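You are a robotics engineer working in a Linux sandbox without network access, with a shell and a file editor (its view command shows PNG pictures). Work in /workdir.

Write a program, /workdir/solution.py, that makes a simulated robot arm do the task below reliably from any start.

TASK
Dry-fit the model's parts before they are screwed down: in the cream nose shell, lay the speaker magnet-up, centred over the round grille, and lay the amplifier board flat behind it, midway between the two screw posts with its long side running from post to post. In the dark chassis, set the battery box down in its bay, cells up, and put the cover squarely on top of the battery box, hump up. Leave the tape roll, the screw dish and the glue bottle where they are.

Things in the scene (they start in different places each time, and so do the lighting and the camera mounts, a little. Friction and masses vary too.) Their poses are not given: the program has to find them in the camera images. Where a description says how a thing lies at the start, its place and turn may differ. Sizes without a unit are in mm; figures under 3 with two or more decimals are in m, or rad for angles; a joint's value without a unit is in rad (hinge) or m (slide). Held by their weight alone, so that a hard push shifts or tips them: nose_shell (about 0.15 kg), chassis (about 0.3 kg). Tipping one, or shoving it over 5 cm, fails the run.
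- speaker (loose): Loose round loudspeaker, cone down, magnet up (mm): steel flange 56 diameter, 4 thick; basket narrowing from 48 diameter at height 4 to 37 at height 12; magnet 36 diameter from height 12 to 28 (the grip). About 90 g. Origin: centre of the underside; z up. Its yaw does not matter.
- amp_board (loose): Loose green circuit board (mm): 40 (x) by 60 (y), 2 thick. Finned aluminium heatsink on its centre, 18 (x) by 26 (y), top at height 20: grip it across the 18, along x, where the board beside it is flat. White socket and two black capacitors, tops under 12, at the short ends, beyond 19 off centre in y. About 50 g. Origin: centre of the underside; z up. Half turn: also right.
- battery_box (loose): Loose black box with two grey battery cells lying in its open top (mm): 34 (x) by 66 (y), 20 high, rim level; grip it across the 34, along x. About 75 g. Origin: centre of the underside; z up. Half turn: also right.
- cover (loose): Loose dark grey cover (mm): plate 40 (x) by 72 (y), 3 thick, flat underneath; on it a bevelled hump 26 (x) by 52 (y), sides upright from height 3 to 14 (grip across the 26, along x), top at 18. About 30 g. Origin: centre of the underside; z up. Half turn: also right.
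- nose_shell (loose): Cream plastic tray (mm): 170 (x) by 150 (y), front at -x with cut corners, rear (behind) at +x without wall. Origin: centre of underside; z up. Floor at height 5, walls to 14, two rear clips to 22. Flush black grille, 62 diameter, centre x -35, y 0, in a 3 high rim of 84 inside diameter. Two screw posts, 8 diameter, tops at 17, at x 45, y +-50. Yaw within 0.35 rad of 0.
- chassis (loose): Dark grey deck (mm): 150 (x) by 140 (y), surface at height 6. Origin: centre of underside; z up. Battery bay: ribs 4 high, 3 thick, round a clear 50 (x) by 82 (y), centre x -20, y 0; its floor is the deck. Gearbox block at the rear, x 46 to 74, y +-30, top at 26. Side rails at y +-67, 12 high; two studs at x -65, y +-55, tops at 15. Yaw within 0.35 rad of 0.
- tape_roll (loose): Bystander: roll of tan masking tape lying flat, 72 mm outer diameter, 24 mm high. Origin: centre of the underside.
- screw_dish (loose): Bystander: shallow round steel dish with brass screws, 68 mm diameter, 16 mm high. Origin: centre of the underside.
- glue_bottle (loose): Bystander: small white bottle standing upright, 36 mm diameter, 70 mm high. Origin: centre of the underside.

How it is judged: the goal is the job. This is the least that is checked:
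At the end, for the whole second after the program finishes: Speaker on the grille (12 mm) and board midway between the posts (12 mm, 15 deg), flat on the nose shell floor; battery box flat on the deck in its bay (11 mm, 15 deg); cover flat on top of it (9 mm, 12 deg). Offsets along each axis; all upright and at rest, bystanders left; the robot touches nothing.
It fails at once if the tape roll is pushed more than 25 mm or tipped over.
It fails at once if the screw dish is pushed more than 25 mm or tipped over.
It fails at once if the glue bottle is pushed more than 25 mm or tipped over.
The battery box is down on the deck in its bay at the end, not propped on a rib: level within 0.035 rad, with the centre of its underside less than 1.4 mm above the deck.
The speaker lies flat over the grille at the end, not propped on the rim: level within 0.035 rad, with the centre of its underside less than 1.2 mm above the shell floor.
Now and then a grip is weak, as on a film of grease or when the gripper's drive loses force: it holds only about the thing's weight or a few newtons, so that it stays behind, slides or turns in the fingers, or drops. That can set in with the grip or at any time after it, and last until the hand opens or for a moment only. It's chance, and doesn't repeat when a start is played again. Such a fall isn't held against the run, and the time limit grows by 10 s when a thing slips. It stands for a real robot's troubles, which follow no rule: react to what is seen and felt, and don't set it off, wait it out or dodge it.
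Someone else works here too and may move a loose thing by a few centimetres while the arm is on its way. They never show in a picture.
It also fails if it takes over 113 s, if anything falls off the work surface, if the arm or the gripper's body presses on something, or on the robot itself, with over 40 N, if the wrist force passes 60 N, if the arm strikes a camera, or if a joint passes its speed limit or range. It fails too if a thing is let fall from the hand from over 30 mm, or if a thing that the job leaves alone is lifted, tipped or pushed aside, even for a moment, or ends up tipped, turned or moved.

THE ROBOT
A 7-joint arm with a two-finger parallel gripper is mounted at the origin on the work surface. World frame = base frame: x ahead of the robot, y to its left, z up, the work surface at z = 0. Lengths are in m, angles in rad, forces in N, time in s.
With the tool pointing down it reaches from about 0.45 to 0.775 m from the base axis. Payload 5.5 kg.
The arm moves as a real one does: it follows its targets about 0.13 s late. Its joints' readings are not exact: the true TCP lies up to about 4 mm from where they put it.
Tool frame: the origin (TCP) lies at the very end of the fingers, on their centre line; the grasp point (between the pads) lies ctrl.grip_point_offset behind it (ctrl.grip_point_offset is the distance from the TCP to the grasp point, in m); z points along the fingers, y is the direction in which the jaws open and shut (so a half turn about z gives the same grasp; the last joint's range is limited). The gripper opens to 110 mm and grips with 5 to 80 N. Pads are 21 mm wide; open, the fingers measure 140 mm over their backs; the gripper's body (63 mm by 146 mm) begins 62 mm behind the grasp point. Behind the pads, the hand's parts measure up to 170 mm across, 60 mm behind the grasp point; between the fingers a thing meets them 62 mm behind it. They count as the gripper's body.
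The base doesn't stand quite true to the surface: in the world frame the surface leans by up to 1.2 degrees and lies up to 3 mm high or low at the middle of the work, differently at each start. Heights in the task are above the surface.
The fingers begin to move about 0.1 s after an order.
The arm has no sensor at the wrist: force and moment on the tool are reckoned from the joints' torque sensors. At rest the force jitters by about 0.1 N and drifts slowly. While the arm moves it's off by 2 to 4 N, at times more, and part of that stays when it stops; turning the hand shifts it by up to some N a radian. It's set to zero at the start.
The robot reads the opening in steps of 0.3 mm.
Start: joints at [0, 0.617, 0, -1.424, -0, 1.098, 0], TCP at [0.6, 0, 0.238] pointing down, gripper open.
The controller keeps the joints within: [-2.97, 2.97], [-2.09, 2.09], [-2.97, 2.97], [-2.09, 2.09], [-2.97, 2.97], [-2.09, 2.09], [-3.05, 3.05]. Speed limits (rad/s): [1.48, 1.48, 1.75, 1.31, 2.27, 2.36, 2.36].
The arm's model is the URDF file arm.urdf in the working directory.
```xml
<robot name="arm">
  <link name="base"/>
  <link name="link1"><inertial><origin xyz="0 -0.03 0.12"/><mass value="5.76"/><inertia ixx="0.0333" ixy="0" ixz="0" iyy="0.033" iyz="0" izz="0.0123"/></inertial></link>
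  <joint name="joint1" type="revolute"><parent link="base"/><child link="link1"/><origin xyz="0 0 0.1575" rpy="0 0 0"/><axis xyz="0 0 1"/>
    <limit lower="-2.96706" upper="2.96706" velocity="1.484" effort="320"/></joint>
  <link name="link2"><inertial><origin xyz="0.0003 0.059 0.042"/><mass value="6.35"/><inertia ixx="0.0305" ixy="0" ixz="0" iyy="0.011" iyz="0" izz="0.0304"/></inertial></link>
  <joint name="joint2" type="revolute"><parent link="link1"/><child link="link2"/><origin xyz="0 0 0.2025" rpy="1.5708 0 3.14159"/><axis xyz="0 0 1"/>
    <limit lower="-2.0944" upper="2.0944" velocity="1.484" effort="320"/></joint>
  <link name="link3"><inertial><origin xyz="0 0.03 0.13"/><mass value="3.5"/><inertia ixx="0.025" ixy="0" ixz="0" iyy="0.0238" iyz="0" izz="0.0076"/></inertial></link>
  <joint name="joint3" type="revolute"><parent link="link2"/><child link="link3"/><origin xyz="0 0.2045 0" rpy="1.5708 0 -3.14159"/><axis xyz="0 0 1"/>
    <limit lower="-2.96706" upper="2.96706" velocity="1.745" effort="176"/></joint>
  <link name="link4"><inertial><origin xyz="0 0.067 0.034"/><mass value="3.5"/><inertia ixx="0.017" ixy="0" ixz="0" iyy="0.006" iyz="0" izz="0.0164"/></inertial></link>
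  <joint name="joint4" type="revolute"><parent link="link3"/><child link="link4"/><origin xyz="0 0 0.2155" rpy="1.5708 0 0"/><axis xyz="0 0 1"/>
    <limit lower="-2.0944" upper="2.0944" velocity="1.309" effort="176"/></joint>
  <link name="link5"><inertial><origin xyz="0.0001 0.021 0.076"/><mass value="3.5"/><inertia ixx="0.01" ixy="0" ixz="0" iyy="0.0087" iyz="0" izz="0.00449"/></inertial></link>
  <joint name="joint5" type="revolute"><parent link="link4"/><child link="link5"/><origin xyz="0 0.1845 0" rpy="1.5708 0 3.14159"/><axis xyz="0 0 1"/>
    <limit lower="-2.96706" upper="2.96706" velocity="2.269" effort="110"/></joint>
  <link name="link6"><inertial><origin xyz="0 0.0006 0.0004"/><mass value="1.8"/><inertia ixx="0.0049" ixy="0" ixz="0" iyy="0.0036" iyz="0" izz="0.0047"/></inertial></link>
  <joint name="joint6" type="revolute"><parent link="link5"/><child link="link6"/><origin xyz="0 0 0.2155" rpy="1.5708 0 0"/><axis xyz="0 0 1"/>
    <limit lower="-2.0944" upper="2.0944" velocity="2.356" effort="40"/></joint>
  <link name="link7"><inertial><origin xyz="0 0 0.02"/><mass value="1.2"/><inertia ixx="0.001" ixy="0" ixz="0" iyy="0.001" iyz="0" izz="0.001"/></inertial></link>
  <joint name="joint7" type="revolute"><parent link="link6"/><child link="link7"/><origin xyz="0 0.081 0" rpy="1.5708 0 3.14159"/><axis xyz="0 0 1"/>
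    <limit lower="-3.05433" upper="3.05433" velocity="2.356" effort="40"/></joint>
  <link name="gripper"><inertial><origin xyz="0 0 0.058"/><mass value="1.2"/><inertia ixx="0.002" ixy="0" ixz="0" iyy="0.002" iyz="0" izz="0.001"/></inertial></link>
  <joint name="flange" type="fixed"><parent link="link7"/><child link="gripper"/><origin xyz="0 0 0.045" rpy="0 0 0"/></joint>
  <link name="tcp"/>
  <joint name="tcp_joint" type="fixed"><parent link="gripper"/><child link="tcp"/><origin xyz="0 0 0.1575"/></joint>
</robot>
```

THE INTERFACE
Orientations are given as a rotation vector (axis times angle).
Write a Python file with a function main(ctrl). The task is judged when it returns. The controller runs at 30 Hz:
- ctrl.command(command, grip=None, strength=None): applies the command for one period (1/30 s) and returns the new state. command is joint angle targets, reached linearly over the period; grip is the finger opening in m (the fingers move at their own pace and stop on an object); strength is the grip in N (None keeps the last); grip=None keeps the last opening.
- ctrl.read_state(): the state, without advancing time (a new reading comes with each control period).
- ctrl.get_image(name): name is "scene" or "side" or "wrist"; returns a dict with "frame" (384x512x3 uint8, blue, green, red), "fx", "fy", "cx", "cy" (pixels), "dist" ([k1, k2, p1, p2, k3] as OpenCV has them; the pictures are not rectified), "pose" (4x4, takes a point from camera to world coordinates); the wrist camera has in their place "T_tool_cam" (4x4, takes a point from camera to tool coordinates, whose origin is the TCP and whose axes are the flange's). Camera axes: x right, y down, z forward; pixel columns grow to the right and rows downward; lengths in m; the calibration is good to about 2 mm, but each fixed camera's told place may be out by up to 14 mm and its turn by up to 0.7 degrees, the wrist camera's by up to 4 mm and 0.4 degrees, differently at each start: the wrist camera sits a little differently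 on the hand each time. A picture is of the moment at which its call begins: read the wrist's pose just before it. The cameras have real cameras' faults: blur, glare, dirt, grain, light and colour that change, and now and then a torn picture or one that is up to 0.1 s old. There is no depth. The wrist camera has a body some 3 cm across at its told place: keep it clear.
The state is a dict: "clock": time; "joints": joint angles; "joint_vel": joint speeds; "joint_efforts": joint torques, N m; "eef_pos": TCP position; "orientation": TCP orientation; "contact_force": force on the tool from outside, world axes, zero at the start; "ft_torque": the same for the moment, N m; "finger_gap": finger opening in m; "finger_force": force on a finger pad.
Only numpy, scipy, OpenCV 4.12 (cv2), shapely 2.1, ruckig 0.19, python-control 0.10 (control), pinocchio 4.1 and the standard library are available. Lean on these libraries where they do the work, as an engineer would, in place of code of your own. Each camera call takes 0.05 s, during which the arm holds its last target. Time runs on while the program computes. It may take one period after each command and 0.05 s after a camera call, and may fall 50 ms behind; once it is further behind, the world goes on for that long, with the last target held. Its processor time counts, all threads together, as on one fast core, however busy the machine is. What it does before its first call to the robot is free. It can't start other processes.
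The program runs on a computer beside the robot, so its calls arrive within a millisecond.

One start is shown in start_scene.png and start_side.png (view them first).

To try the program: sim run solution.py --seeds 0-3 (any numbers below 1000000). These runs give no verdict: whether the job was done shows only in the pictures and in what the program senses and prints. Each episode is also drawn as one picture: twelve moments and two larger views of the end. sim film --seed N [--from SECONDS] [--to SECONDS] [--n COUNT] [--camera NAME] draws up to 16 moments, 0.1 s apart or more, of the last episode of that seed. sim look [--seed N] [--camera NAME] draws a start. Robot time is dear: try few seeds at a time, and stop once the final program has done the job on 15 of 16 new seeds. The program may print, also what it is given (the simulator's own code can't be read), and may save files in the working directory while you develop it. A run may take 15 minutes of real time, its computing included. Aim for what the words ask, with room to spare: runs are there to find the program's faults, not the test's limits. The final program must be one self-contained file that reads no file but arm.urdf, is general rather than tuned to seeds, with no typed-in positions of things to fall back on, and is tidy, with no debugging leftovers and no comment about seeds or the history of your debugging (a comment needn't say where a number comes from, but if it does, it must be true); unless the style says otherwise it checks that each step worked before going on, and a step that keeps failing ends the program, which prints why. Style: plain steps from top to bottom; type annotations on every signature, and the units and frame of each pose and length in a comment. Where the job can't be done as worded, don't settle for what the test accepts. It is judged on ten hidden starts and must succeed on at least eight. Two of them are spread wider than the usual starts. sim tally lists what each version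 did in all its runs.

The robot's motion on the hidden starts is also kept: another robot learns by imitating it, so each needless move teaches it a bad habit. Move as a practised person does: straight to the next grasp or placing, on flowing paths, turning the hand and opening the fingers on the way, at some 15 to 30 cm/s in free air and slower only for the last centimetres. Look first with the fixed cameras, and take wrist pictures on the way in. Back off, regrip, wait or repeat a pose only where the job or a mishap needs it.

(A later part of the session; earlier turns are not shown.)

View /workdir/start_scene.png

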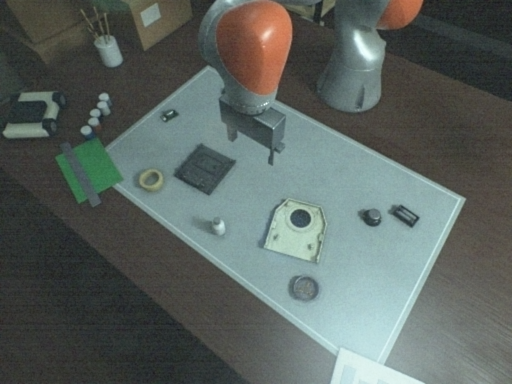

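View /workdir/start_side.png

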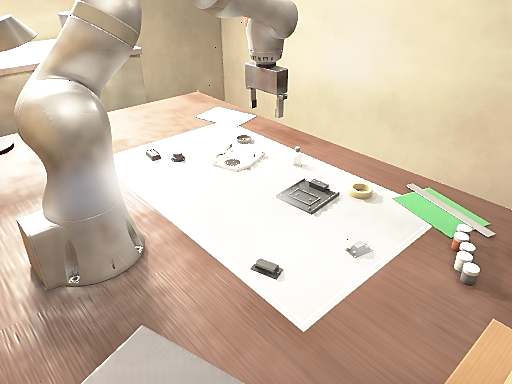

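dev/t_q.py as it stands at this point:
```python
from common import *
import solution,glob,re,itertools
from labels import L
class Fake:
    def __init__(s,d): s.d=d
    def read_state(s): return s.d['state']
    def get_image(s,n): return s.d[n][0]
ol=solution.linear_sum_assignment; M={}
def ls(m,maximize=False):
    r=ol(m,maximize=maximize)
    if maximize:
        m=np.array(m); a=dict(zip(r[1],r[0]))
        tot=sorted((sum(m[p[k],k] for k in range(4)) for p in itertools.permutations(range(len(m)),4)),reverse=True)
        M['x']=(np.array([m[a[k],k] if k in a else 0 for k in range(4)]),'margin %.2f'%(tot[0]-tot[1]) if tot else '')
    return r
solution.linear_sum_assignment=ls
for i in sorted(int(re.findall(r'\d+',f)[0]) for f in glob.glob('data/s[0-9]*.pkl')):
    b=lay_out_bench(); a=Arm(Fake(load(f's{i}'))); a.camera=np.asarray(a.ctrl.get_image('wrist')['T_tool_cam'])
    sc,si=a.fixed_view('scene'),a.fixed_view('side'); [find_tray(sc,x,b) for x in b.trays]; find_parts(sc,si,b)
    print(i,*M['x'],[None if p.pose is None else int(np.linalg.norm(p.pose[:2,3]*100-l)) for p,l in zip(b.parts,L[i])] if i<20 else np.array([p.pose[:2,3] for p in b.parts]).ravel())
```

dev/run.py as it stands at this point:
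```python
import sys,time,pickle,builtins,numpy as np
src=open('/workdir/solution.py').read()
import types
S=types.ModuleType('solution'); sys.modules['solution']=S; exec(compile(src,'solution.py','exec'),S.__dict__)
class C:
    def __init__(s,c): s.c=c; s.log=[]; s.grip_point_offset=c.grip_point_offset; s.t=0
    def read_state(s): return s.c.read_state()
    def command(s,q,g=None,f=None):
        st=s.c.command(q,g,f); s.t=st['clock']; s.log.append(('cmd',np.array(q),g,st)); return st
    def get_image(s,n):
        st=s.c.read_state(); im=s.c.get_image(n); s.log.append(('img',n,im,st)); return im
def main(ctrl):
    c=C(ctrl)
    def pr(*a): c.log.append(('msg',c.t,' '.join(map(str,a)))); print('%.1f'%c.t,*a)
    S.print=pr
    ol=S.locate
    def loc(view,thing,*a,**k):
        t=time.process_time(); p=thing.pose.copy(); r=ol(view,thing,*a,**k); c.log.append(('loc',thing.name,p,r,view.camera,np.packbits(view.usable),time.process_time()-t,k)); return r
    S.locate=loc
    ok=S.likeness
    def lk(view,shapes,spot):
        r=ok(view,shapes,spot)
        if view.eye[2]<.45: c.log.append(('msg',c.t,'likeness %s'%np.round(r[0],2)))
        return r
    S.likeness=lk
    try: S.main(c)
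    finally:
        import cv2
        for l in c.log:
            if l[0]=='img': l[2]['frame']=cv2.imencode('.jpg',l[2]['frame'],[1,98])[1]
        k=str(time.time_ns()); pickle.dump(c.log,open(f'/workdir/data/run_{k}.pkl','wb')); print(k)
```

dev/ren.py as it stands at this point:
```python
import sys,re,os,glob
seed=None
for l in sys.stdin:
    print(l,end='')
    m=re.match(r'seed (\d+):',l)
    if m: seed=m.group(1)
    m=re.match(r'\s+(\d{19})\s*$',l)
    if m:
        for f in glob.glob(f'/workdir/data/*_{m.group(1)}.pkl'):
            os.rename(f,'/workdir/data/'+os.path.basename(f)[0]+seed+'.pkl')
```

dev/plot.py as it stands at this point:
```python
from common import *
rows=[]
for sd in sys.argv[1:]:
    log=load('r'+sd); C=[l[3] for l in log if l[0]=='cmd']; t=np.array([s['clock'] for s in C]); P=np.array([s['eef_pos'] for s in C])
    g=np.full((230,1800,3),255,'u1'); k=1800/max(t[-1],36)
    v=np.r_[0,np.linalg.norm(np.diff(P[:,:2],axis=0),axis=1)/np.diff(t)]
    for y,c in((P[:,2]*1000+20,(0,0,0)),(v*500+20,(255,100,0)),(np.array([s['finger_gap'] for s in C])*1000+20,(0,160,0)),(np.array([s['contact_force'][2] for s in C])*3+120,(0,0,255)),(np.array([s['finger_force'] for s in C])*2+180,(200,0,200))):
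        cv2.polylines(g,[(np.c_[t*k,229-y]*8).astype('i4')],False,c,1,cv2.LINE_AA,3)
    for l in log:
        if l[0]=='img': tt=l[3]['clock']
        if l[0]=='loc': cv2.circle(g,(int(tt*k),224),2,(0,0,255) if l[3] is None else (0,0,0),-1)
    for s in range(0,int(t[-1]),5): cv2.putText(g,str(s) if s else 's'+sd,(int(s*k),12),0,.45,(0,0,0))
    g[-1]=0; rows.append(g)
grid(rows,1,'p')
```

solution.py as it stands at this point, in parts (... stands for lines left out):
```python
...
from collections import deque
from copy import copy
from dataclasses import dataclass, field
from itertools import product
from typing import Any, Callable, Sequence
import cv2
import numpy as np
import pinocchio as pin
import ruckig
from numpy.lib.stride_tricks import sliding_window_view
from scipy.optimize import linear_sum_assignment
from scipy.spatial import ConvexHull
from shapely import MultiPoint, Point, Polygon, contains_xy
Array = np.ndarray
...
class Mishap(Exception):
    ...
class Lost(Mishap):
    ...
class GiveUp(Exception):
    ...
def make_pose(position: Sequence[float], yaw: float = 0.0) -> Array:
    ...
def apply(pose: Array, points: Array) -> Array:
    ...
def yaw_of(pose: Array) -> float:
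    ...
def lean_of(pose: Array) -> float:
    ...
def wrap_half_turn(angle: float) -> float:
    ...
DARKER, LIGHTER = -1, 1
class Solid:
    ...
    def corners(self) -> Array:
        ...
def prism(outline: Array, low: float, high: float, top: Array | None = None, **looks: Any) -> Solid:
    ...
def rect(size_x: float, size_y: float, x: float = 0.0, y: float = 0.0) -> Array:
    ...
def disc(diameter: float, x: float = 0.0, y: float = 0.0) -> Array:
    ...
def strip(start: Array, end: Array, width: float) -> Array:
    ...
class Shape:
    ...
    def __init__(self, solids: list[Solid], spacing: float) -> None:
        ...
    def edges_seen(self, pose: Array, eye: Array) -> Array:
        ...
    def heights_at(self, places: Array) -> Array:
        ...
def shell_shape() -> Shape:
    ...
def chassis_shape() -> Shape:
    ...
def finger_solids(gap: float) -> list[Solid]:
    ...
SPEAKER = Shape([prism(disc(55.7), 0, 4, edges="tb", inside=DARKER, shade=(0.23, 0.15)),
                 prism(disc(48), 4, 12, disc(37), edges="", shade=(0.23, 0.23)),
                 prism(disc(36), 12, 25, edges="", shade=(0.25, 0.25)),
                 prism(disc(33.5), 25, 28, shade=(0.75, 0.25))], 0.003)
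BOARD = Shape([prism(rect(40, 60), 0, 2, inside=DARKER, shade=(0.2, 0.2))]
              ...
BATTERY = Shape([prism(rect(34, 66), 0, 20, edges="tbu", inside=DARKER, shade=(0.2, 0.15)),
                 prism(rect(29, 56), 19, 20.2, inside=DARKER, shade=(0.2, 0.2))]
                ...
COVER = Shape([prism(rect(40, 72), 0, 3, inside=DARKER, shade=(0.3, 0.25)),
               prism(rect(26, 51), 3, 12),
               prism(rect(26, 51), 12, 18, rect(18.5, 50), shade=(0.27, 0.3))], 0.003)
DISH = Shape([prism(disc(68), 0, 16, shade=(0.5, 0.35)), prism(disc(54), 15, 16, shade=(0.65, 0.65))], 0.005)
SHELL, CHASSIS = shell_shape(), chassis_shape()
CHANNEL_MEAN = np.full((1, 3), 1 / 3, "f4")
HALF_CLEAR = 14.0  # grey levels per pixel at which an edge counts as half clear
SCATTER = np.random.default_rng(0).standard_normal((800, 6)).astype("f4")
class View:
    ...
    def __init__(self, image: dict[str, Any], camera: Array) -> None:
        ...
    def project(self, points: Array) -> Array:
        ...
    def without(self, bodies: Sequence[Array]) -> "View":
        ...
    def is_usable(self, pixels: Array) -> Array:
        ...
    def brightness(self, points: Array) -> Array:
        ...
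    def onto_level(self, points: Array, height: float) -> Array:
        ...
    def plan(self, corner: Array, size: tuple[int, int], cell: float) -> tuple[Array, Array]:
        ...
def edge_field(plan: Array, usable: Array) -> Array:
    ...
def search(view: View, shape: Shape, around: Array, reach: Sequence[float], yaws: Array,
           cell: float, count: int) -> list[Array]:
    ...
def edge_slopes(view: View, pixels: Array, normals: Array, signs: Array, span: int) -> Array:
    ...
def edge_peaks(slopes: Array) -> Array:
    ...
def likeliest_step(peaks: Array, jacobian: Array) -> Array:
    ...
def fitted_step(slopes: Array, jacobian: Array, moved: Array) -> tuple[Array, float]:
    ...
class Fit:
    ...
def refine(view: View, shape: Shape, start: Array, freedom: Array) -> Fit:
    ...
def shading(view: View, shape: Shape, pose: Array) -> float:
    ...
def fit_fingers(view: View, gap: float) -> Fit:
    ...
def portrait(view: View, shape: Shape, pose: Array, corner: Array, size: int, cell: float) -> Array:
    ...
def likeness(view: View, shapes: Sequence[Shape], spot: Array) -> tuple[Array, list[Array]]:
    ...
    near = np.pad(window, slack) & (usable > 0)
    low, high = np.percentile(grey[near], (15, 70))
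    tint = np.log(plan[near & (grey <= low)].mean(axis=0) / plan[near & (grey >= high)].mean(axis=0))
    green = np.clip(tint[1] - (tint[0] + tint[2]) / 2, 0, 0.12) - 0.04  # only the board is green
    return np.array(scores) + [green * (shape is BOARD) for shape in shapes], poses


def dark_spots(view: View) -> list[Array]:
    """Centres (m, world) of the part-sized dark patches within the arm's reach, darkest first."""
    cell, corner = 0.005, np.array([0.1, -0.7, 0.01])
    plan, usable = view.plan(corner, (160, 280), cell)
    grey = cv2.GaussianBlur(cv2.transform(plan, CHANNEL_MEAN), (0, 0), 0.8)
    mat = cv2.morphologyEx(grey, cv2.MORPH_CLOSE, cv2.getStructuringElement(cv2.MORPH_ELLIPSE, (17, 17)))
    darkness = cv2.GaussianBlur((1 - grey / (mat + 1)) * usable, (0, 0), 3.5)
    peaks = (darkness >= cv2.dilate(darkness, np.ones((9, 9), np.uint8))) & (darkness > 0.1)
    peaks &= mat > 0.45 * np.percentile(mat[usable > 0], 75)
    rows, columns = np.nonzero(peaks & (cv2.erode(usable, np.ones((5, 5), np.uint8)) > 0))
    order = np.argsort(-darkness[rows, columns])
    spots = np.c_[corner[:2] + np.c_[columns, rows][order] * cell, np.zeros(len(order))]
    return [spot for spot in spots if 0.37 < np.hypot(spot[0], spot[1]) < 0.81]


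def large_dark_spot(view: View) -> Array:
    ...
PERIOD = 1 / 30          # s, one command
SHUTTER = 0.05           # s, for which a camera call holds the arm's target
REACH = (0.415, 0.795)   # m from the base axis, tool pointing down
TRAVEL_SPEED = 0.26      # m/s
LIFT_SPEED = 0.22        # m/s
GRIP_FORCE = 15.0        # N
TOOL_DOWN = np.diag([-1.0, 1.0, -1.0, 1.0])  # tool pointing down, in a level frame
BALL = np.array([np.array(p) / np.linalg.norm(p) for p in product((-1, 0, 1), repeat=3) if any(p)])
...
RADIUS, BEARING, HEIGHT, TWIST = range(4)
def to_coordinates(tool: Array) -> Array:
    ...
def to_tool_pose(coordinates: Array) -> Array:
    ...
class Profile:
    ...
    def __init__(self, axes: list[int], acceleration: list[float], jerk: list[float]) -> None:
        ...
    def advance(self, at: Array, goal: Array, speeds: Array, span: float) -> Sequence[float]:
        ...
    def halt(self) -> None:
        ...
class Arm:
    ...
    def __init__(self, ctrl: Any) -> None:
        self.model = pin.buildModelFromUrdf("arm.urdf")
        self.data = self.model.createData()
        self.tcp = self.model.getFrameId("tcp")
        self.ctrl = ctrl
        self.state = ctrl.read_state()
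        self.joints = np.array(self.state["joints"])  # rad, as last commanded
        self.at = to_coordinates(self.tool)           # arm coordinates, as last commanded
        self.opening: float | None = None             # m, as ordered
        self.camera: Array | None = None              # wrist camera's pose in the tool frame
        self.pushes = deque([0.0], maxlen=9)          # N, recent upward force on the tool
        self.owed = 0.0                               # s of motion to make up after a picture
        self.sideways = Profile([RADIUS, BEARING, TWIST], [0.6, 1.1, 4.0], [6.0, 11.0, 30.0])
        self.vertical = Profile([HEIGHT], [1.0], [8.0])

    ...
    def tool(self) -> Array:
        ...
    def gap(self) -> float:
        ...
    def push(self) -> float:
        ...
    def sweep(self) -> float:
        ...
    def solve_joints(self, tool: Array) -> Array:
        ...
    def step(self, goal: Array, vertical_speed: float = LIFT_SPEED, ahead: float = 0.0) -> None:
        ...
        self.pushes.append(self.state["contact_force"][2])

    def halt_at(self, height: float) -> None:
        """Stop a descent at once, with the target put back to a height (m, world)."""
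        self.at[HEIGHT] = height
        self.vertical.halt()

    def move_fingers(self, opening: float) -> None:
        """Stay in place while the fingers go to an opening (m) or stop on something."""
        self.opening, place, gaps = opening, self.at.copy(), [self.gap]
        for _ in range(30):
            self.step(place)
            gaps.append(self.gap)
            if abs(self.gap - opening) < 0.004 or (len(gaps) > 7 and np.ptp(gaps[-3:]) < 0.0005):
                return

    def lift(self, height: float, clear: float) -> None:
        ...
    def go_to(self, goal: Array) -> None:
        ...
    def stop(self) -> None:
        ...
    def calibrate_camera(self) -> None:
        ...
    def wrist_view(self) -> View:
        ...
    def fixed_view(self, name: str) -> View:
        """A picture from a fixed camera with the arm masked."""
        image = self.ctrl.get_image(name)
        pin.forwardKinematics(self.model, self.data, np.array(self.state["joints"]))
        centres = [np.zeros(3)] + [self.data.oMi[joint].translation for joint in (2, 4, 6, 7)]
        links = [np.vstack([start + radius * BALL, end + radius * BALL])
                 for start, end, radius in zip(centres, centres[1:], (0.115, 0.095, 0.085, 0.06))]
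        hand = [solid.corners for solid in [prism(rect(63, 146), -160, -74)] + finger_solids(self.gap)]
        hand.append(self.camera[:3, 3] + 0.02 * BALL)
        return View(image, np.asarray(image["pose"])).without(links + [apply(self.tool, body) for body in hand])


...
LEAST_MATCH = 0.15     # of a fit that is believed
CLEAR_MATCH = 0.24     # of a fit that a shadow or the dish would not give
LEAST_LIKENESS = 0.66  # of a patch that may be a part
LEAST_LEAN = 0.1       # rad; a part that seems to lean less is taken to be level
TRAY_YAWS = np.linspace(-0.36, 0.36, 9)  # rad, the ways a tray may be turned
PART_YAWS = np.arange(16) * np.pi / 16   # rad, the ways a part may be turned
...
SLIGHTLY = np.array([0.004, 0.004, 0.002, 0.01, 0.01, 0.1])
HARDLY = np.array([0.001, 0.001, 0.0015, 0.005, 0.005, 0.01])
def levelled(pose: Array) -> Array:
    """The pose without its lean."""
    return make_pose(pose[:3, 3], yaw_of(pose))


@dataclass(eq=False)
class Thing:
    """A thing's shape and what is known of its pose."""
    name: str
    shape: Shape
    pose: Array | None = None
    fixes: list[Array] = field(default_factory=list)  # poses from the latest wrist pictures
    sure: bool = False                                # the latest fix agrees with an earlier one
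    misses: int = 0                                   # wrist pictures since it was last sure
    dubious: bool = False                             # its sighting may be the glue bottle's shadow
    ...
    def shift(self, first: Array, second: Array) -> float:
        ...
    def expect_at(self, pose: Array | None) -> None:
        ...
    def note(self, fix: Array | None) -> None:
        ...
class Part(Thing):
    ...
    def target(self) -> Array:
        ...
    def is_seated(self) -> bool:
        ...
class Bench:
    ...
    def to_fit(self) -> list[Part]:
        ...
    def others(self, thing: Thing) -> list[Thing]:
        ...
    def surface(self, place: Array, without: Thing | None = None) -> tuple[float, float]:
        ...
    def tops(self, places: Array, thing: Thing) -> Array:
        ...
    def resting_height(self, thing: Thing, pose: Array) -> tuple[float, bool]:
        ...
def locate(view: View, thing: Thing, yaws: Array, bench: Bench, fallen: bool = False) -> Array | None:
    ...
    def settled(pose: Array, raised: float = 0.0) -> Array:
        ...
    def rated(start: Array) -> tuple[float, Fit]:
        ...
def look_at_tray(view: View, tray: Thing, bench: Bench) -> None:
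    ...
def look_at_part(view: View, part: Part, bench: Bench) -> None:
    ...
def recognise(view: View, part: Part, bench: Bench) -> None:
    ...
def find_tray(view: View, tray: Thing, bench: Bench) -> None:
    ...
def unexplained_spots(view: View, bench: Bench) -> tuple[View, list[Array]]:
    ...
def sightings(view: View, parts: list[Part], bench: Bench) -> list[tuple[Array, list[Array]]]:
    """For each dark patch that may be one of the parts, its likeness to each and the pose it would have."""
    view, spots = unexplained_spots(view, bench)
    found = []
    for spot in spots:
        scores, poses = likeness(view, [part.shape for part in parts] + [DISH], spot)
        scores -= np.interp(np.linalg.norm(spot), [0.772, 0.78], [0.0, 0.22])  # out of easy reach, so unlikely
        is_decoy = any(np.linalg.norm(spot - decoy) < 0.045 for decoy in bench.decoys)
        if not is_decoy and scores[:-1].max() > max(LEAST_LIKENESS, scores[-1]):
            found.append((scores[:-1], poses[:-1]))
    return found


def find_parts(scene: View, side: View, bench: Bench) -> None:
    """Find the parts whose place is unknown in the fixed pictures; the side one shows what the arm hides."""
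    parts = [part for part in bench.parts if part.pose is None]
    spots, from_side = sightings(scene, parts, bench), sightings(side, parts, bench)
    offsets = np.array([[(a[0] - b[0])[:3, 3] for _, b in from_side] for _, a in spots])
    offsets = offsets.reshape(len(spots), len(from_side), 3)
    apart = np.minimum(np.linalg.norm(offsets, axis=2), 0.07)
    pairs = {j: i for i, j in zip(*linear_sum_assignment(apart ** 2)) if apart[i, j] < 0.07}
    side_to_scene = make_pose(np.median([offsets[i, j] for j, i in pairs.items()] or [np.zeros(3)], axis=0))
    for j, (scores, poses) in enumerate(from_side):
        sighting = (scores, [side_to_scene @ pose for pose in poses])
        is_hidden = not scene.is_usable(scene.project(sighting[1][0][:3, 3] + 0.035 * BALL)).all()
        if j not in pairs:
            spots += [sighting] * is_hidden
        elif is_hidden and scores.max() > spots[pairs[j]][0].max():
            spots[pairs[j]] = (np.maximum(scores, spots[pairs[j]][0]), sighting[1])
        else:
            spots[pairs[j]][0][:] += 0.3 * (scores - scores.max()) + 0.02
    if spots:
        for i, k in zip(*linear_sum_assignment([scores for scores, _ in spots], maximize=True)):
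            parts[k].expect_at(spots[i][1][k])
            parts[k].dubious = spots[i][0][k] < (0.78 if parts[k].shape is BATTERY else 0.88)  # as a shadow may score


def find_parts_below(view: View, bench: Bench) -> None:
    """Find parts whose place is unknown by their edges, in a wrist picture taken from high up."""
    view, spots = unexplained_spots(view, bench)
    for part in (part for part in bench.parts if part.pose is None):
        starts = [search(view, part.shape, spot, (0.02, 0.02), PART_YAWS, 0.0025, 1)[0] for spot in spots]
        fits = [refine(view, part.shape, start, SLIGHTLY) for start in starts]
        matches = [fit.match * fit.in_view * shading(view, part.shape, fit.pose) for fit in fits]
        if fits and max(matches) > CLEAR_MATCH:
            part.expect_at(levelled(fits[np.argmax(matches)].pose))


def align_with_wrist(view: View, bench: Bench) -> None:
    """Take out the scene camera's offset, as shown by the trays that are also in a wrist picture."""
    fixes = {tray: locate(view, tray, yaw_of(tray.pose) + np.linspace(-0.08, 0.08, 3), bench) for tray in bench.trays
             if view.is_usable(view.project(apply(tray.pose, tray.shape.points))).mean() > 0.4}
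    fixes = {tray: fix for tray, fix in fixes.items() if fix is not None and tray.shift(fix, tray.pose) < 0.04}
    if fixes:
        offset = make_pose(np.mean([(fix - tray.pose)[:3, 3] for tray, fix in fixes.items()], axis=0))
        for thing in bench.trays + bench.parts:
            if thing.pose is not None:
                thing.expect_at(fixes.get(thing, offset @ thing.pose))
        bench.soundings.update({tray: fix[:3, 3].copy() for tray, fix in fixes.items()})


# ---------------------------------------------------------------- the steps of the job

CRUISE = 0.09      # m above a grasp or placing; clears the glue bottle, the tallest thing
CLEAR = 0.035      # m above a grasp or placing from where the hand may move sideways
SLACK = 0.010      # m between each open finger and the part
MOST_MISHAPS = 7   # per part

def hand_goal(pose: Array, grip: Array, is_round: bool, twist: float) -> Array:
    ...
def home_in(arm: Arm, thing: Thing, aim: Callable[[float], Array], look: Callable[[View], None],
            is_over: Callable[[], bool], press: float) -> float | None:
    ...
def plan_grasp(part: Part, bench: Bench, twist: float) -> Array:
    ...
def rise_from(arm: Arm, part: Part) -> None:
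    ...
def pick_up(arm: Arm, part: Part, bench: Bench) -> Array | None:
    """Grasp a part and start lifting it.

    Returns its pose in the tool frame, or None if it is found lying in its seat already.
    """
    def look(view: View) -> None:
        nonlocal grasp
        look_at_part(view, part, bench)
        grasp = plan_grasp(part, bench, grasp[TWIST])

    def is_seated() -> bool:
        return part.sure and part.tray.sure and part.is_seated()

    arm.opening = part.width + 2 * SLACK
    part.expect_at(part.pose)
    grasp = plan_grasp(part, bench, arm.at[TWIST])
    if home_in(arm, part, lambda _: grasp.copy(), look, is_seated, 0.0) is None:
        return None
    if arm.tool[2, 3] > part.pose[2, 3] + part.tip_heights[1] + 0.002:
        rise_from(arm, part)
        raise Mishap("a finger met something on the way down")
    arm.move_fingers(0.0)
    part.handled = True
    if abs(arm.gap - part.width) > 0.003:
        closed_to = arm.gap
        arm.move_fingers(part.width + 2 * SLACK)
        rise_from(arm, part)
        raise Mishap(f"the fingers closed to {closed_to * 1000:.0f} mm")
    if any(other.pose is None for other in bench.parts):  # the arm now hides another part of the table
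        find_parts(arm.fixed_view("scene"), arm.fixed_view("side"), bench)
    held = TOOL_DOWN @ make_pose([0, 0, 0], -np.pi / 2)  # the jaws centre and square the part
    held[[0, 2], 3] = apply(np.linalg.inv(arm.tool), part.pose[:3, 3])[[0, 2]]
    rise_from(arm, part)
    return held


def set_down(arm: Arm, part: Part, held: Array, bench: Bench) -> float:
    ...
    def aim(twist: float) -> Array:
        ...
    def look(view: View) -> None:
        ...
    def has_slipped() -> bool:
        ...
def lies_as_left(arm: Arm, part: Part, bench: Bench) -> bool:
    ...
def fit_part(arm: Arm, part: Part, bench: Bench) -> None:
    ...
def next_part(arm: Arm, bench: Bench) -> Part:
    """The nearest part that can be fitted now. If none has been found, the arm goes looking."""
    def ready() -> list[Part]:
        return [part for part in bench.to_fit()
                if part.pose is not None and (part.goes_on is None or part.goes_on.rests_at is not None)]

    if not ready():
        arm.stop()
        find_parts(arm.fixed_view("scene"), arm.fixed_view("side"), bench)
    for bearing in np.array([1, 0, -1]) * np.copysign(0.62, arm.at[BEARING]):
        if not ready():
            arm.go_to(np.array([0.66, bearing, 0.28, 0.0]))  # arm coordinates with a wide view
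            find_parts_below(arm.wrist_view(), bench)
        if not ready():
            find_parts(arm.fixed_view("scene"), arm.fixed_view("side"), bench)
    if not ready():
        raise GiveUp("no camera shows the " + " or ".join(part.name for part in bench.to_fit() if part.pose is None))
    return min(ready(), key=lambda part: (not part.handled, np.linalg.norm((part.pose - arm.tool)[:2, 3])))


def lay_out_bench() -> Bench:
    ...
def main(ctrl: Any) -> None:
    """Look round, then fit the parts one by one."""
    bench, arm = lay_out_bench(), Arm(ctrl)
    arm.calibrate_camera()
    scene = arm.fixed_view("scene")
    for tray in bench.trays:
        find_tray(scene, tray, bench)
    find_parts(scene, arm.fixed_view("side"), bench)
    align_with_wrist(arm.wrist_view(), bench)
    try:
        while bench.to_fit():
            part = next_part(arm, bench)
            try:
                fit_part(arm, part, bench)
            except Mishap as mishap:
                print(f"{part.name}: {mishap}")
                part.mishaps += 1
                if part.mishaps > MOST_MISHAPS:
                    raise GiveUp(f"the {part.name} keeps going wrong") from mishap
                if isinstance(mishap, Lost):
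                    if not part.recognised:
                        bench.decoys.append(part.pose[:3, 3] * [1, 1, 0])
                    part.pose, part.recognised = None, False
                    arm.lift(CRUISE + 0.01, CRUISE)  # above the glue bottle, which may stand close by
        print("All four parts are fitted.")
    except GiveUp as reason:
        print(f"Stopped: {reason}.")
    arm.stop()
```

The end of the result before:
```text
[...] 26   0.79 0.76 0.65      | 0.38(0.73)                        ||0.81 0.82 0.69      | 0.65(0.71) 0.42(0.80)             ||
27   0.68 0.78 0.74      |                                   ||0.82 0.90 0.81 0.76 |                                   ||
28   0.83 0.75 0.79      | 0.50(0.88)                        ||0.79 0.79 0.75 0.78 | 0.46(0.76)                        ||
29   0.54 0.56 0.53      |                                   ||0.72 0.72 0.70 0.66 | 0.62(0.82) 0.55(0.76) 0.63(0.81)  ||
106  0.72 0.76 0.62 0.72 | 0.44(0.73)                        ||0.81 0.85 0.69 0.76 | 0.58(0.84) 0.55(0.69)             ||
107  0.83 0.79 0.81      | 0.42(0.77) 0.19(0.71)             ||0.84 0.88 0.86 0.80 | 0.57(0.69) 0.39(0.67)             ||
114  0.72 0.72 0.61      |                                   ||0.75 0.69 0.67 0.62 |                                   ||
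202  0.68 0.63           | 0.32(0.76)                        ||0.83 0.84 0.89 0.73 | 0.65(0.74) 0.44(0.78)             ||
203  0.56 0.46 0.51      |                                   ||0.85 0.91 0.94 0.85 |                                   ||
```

```bash
cd /workdir && export OMP_NUM_THREADS=1 OPENBLAS_NUM_THREADS=1; python3 - <<'E'
exec(open('dev/ed.py').read())
rep('''def dark_spots(''','''def darkness_at(view: View, spot: Array) -> float:
    """How much darker (0..1) than the mat the picture gets round a spot (m, world)."""
    plan, usable = view.plan(spot + [-0.045, -0.045, 0.01], (31, 31), 0.003)
    low, high = np.percentile(cv2.transform(plan, CHANNEL_MEAN)[usable > 0], (5, 70))
    return float(1 - low / (high + 1))


def dark_spots(''')
rep('''    found = []
    for spot in spots:
''','''    depths, found = [darkness_at(view, spot) for spot in spots], []
    for spot, depth in zip(spots, depths):
''')
rep('''        is_decoy = any(''','''        scores -= np.interp(depth / max(*depths, 0.62), [0.55, 0.75], [0.15, 0.0])  # as pale as a shadow
        is_decoy = any(''')
rep('''            spots += [sighting] * is_hidden
''','''            if is_hidden:
                spots.append(sighting)
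''')
# scene camera correction
rep('''        self.pushes = deque(''','''        self.scene_shift = np.eye(4)                  # world frame correction of the scene camera's told pose
        self.pushes = deque(''')
rep('''        return View(image, np.asarray(image["pose"])).without(links + [apply(self.tool, body) for body in hand])
''','''        camera = self.scene_shift @ image["pose"] if name == "scene" else np.asarray(image["pose"])
        return View(image, camera).without(links + [apply(self.tool, body) for body in hand])
''')
between('def align_with_wrist(','# ---------------------------------------------------------------- the steps','''def align_with_wrist(view: View, bench: Bench) -> Array:
    """Take out the scene camera's offset, as shown by the trays that are also in a wrist picture.

    Returns the correction, a shift (m) in the world frame.
    """
    fixes = {tray: locate(view, tray, yaw_of(tray.pose) + np.linspace(-0.08, 0.08, 3), bench) for tray in bench.trays
             if view.is_usable(view.project(apply(tray.pose, tray.shape.points))).mean() > 0.4}
    fixes = {tray: fix for tray, fix in fixes.items() if fix is not None and tray.shift(fix, tray.pose) < 0.04}
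    offset = make_pose(np.mean([(fix - tray.pose)[:3, 3] for tray, fix in fixes.items()] or [np.zeros(3)], axis=0))
    for thing in bench.trays + bench.parts:
        if thing.pose is not None:
            thing.expect_at(fixes.get(thing, offset @ thing.pose))
    bench.soundings.update({tray: fix[:3, 3].copy() for tray, fix in fixes.items()})
    return offset


def look_again(arm: Arm, bench: Bench) -> None:
    """Look with the fixed cameras for the parts that are missing or dubious, if there are any."""
    earlier = {part: part.pose for part in bench.to_fit() if part.pose is None or (part.dubious and not part.recognised)}
    if not earlier:
        return
    for part in earlier:
        part.pose = None
    find_parts(arm.fixed_view("scene"), arm.fixed_view("side"), bench)
    for part, pose in earlier.items():
        if pose is not None and (part.pose is None or part.dubious):
            part.expect_at(pose)


''')
rep("    earlier = {part: part.pose for part in bench.to_fit() if part.pose is None or (part.dubious and not part.recognised)}\n",
"    earlier = {part: part.pose for part in bench.to_fit()\n               if part.pose is None or (part.dubious and not part.recognised)}\n")
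rep("    align_with_wrist(arm.wrist_view(), bench)","    arm.scene_shift = align_with_wrist(arm.wrist_view(), bench)")
rep('''    if any(other.pose is None for other in bench.parts):  # the arm now hides another part of the table
        find_parts(arm.fixed_view("scene"), arm.fixed_view("side"), bench)
''','')
rep('''    arm.move_fingers(0.0)
    part.handled = True
''','''    arm.move_fingers(0.0, meanwhile=lambda: look_again(arm, bench))  # the arm now hides other places
    part.handled = True
''')
between('    def move_fingers(','    def lift(','''    def move_fingers(self, opening: float, meanwhile: Callable[[], None] = lambda: None) -> None:
        """Stay in place while the fingers go to an opening (m) or stop on something."""
        self.opening, place, gaps, under_way = opening, self.at.copy(), [], self.state["clock"] + 0.22
        self.step(place)
        meanwhile()
        for _ in range(30):
            self.step(place)
            gaps.append(self.gap)
            stopped = self.state["clock"] > under_way and len(gaps) > 2 and np.ptp(gaps[-3:]) < 0.0005
            if stopped or abs(self.gap - opening) < 0.004:
                return

''')
rep('''    return min(ready(), key=lambda part: (not part.handled, np.linalg.norm((part.pose - arm.tool)[:2, 3])))''',
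'''    return min(ready(), key=lambda part: (not part.handled, part.dubious, np.linalg.norm((part.pose - arm.tool)[:2, 3])))''')
rep('''    return min(ready(), key=lambda part: (not part.handled, part.dubious, np.linalg.norm((part.pose - arm.tool)[:2, 3])))''',
'''    return min(ready(), key=lambda part: (not part.handled, part.dubious,
                                          np.linalg.norm((part.pose - arm.tool)[:2, 3])))''')
rep('''"""The nearest part that can be fitted now. If none has been found, the arm goes looking."""''','''"""The part in progress, else the nearest clearly seen one. If none has been found, the arm goes looking."""''')
s=s.replace('''        find_parts(arm.fixed_view("scene"), arm.fixed_view("side"), bench)
    for bearing''','''        look_again(arm, bench)
    for bearing''').replace('''            find_parts(arm.fixed_view("scene"), arm.fixed_view("side"), bench)
    if not ready():
        raise''','''            look_again(arm, bench)
    if not ready():
        raise''')
save()
E
awk 'length>120{print FILENAME": "FNR": "length}' solution.py; python3 dev/t_q.py; python3 dev/t_y.py
```

```text
0 [0.88 0.96 0.77 1.  ] margin 0.16 [0, 1, 1, 0]
1 [0.92 1.01 0.93 0.94] margin 0.28 [1, 0, 1, 3]
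2 [0.93 1.04 0.91 0.84] margin 0.11 [1, 1, 1, 0]
3 [0.9  1.04 0.74 0.98] margin 0.25 [1, 1, 1, 0]
4 [0.94 0.98 0.78 0.97] margin 0.22 [1, 1, 0, 0]
5 [0.89 0.94 0.91 0.99] margin 0.13 [3, 2, 1, 1]
6 [0.88 0.75 0.92 0.84] margin 0.13 [1, 1, 0, 1]
7 [0.95 0.98 0.86 0.96] margin 0.23 [0, 0, 1, 1]
8 [0.91 0.96 0.93 1.  ] margin 0.19 [1, 1, 1, 1]
9 [0.92 0.99 0.91 0.95] margin 0.24 [1, 1, 1, 2]
10 [0.97 0.97 0.89 0.97] margin 0.29 [1, 1, 1, 1]
11 [0.92 0.96 0.   0.97]  [1, 0, None, 0]
12 [0.9  0.93 0.97 0.87] margin 0.19 [1, 1, 0, 1]
13 [0.94 1.05 0.71 1.  ] margin 0.18 [1, 0, 1, 0]
14 [0.98 0.93 0.95 1.01] margin 0.29 [1, 4, 0, 1]
15 [0.88 1.01 0.94 0.89] margin 0.20 [1, 0, 0, 1]
16 [0.95 0.91 0.98 0.83] margin 0.19 [1, 1, 0, 1]
17 [0.95 0.98 0.8  0.98] margin 0.31 [1, 0, 2, 1]
18 [0.95 0.9  0.82 0.89] margin 0.15 [0, 1, 1, 1]
19 [0.98 0.94 0.9  1.  ] margin 0.24 [1, 1, 2, 0]
20 [0.93 0.97 0.91 0.98] margin 0.22 [ 0.49  0.23  0.34 -0.31  0.35  0.29  0.47 -0.38]
21 [0.95 0.92 0.92 0.98] margin 0.21 [ 0.39  0.27  0.43 -0.22  0.51  0.38  0.57 -0.29]
22 [0.92 0.92 0.84 0.93] margin 0.22 [ 0.41 -0.22  0.46  0.31  0.52 -0.28  0.38  0.33]
23 [0.95 1.01 0.89 1.  ] margin 0.20 [ 0.3  -0.32  0.49 -0.37  0.52  0.47  0.44  0.25]
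24 [0.98 0.96 0.94 0.99] margin 0.24 [ 0.52 -0.44  0.32 -0.3   0.44  0.42  0.56  0.34]
25 [0.95 0.95 0.92 0.96] margin 0.22 [ 0.39 -0.43  0.54  0.3   0.32  0.33  0.57 -0.26]
26 [0.96 1.03 0.85 0.86] margin 0.22 [ 0.5   0.36  0.36  0.42  0.61 -0.37  0.46 -0.27]
27 [0.85 0.94 0.9  1.  ] margin 0.10 [ 0.51  0.27  0.39  0.38  0.43 -0.2   0.62 -0.26]
28 [0.94 0.96 0.79 0.97] margin 0.15 [ 0.53 -0.35  0.41 -0.29  0.33  0.32  0.5   0.49]
29 [0.9  0.91 0.95 0.98] margin 0.18 [ 0.58  0.26  0.41 -0.3   0.5  -0.41  0.45  0.25]
106 [0.95 1.   0.77 0.93] margin 0.26 [ 0.57  0.29  0.35  0.39  0.52 -0.34  0.41 -0.33]
107 [0.94 0.97 0.82 0.98] margin 0.16 [ 0.52 -0.37  0.38 -0.33  0.34  0.29  0.44  0.37]
114 [0.92 0.94 0.83 0.88] margin 0.13 [ 0.61 -0.37  0.42  0.34  0.36  0.43  0.38 -0.3 ]
202 [0.93 1.   0.81 0.95] margin 0.16 [ 0.49 -0.27  0.53  0.39  0.4   0.24  0.31 -0.41]
203 [0.9  0.96 0.73 0.91] margin 0.22 [ 0.44  0.2   0.54 -0.44  0.44 -0.26  0.48  0.39]
20 [(27, 0), (27, -6), (8, 3), (1, 0)]
21 [(2, 0), (3, -2), None, None]
22 [(10, 0), (6, 3), (3, -4), (350, 87)]
23 [(11, 0), (3, -1), (7, -1), (2, -2)]
24 [(41, 0), (13, 0), (7, 2), (6, 3)]
25 [(3, 0), (5, 0), (4, -3), (1, 3)]
26 [(5, 0), (7, -6), (13, 8), (7, -2)]
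27 [(38, 0), (6, 1), (2, 1), (6, 3)]
28 [(6, 0), (26, -6), (8, 2), (5, -4)]
29 [(2, 0), (16, 0), (8, 4), (1, 3)]
106 [(2, 0), (7, 1), (13, -3), (14, -2)]
107 [(4, 0), (31, -4), (8, 4), (6, -4)]
114 [(9, 0), (2, 0), (10, 0), (6, 6)]
[array([0.5 , 0.35]), array([0.36, 0.41]), array([ 0.6 , -0.39]), array([ 0.45, -0.28])]
0 None 0.02; 1 None 0.02; 2 None 0.02; 3 None 0.02; 
0 None 0.02; 1 None 0.02; 2 None 0.02; 3 None 0.02; 
0 None 0.02; 1 None 0.02; 2 [ 0.6 -0.4  0. ] 0.03; 3 [ 0.45 -0.29  0.  ] 0.03;
```

```bash
cd /workdir && export OMP_NUM_THREADS=1 OPENBLAS_NUM_THREADS=1; python3 - <<'E'
exec(open('dev/ed.py').read())
between('''    for j, (scores, poses) in enumerate(from_side):''','''def find_parts_below(''','''    hidden = []  # indices of the spots that are placed by the side camera
    for j, (scores, poses) in enumerate(from_side):
        poses = [side_to_scene @ pose for pose in poses]
        is_hidden = not scene.is_usable(scene.project(poses[0][:3, 3] + 0.035 * BALL)).all()
        i = pairs.get(j)
        if i is None and is_hidden:
            hidden.append(len(spots))
            spots.append((scores, poses))
        elif is_hidden and scores.max() > spots[i][0].max():
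            hidden.append(i)
            spots[i] = (np.maximum(scores, spots[i][0]), poses)
        elif i is not None:
            spots[i][0][:] += 0.3 * (scores - scores.max()) + 0.02
    if spots:
        for i, k in zip(*linear_sum_assignment([scores for scores, _ in spots], maximize=True)):
            beyond_doubt = 0.78 if parts[k].shape is BATTERY else 0.88  # likeness; a shadow may come near it
            parts[k].expect_at(spots[i][1][k])
            parts[k].dubious = i in hidden or spots[i][0][k] < beyond_doubt


''')
rep("# its sighting may be the glue bottle's shadow","# seen poorly, so it may be the glue bottle's shadow")
save()
E
python3 dev/t_q.py | awk '{print}' | cut -c1-60 | sed -n '1,35p' | grep -c margin; sim run dev/run.py --seeds 202,203,11 | python3 dev/ren.py; python3 dev/plot.py 202 203 11
```

View /workdir/pics/p.png

```text
34
seed 202: ran (32.46 s, 0.21 s of it while the program computed)
  peaks (forces smoothed over 0.04 s; joint_speed as a share of its limit): {'wrist_N': 19.81, 'joint_speed': 0.44}
  printed:
    7.4 battery box: seated
    14.6 speaker: seated
    21.3 amplifier board: seated
    30.2 cover: seated
    30.6 All four parts are fitted.
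    1799227484427885853
seed 203: ran (32.93 s, 0.1 s of it while the program computed)
  peaks (forces smoothed over 0.04 s; joint_speed as a share of its limit): {'wrist_N': 21.65, 'joint_speed': 0.57}; upsets: ['speaker was moved 23 mm at 1.2 s']
  printed:
    7.0 speaker: seated
    14.4 battery box: seated
    22.4 cover: seated
    30.7 amplifier board: seated
    31.1 All four parts are fitted.
    1799227483921621073
seed 11: ran (34.1 s, 0.22 s of it while the program computed)
  peaks (forces smoothed over 0.04 s; joint_speed as a share of its limit): {'wrist_N': 22.13, 'joint_speed': 0.64}
  printed:
    3.7 speaker: it slipped from the fingers
    9.4 speaker: seated
    16.7 battery box: seated
    24.0 amplifier board: seated
    31.9 cover: seated
    32.3 All four parts are fitted.
    1799227492621589755
seed 11 drawn, picture: /workdir/pics/film_76_11.png
seed 202 drawn, picture: /workdir/pics/film_76_202.png
seed 203 drawn, picture: /workdir/pics/film_76_203.png
3 run
```

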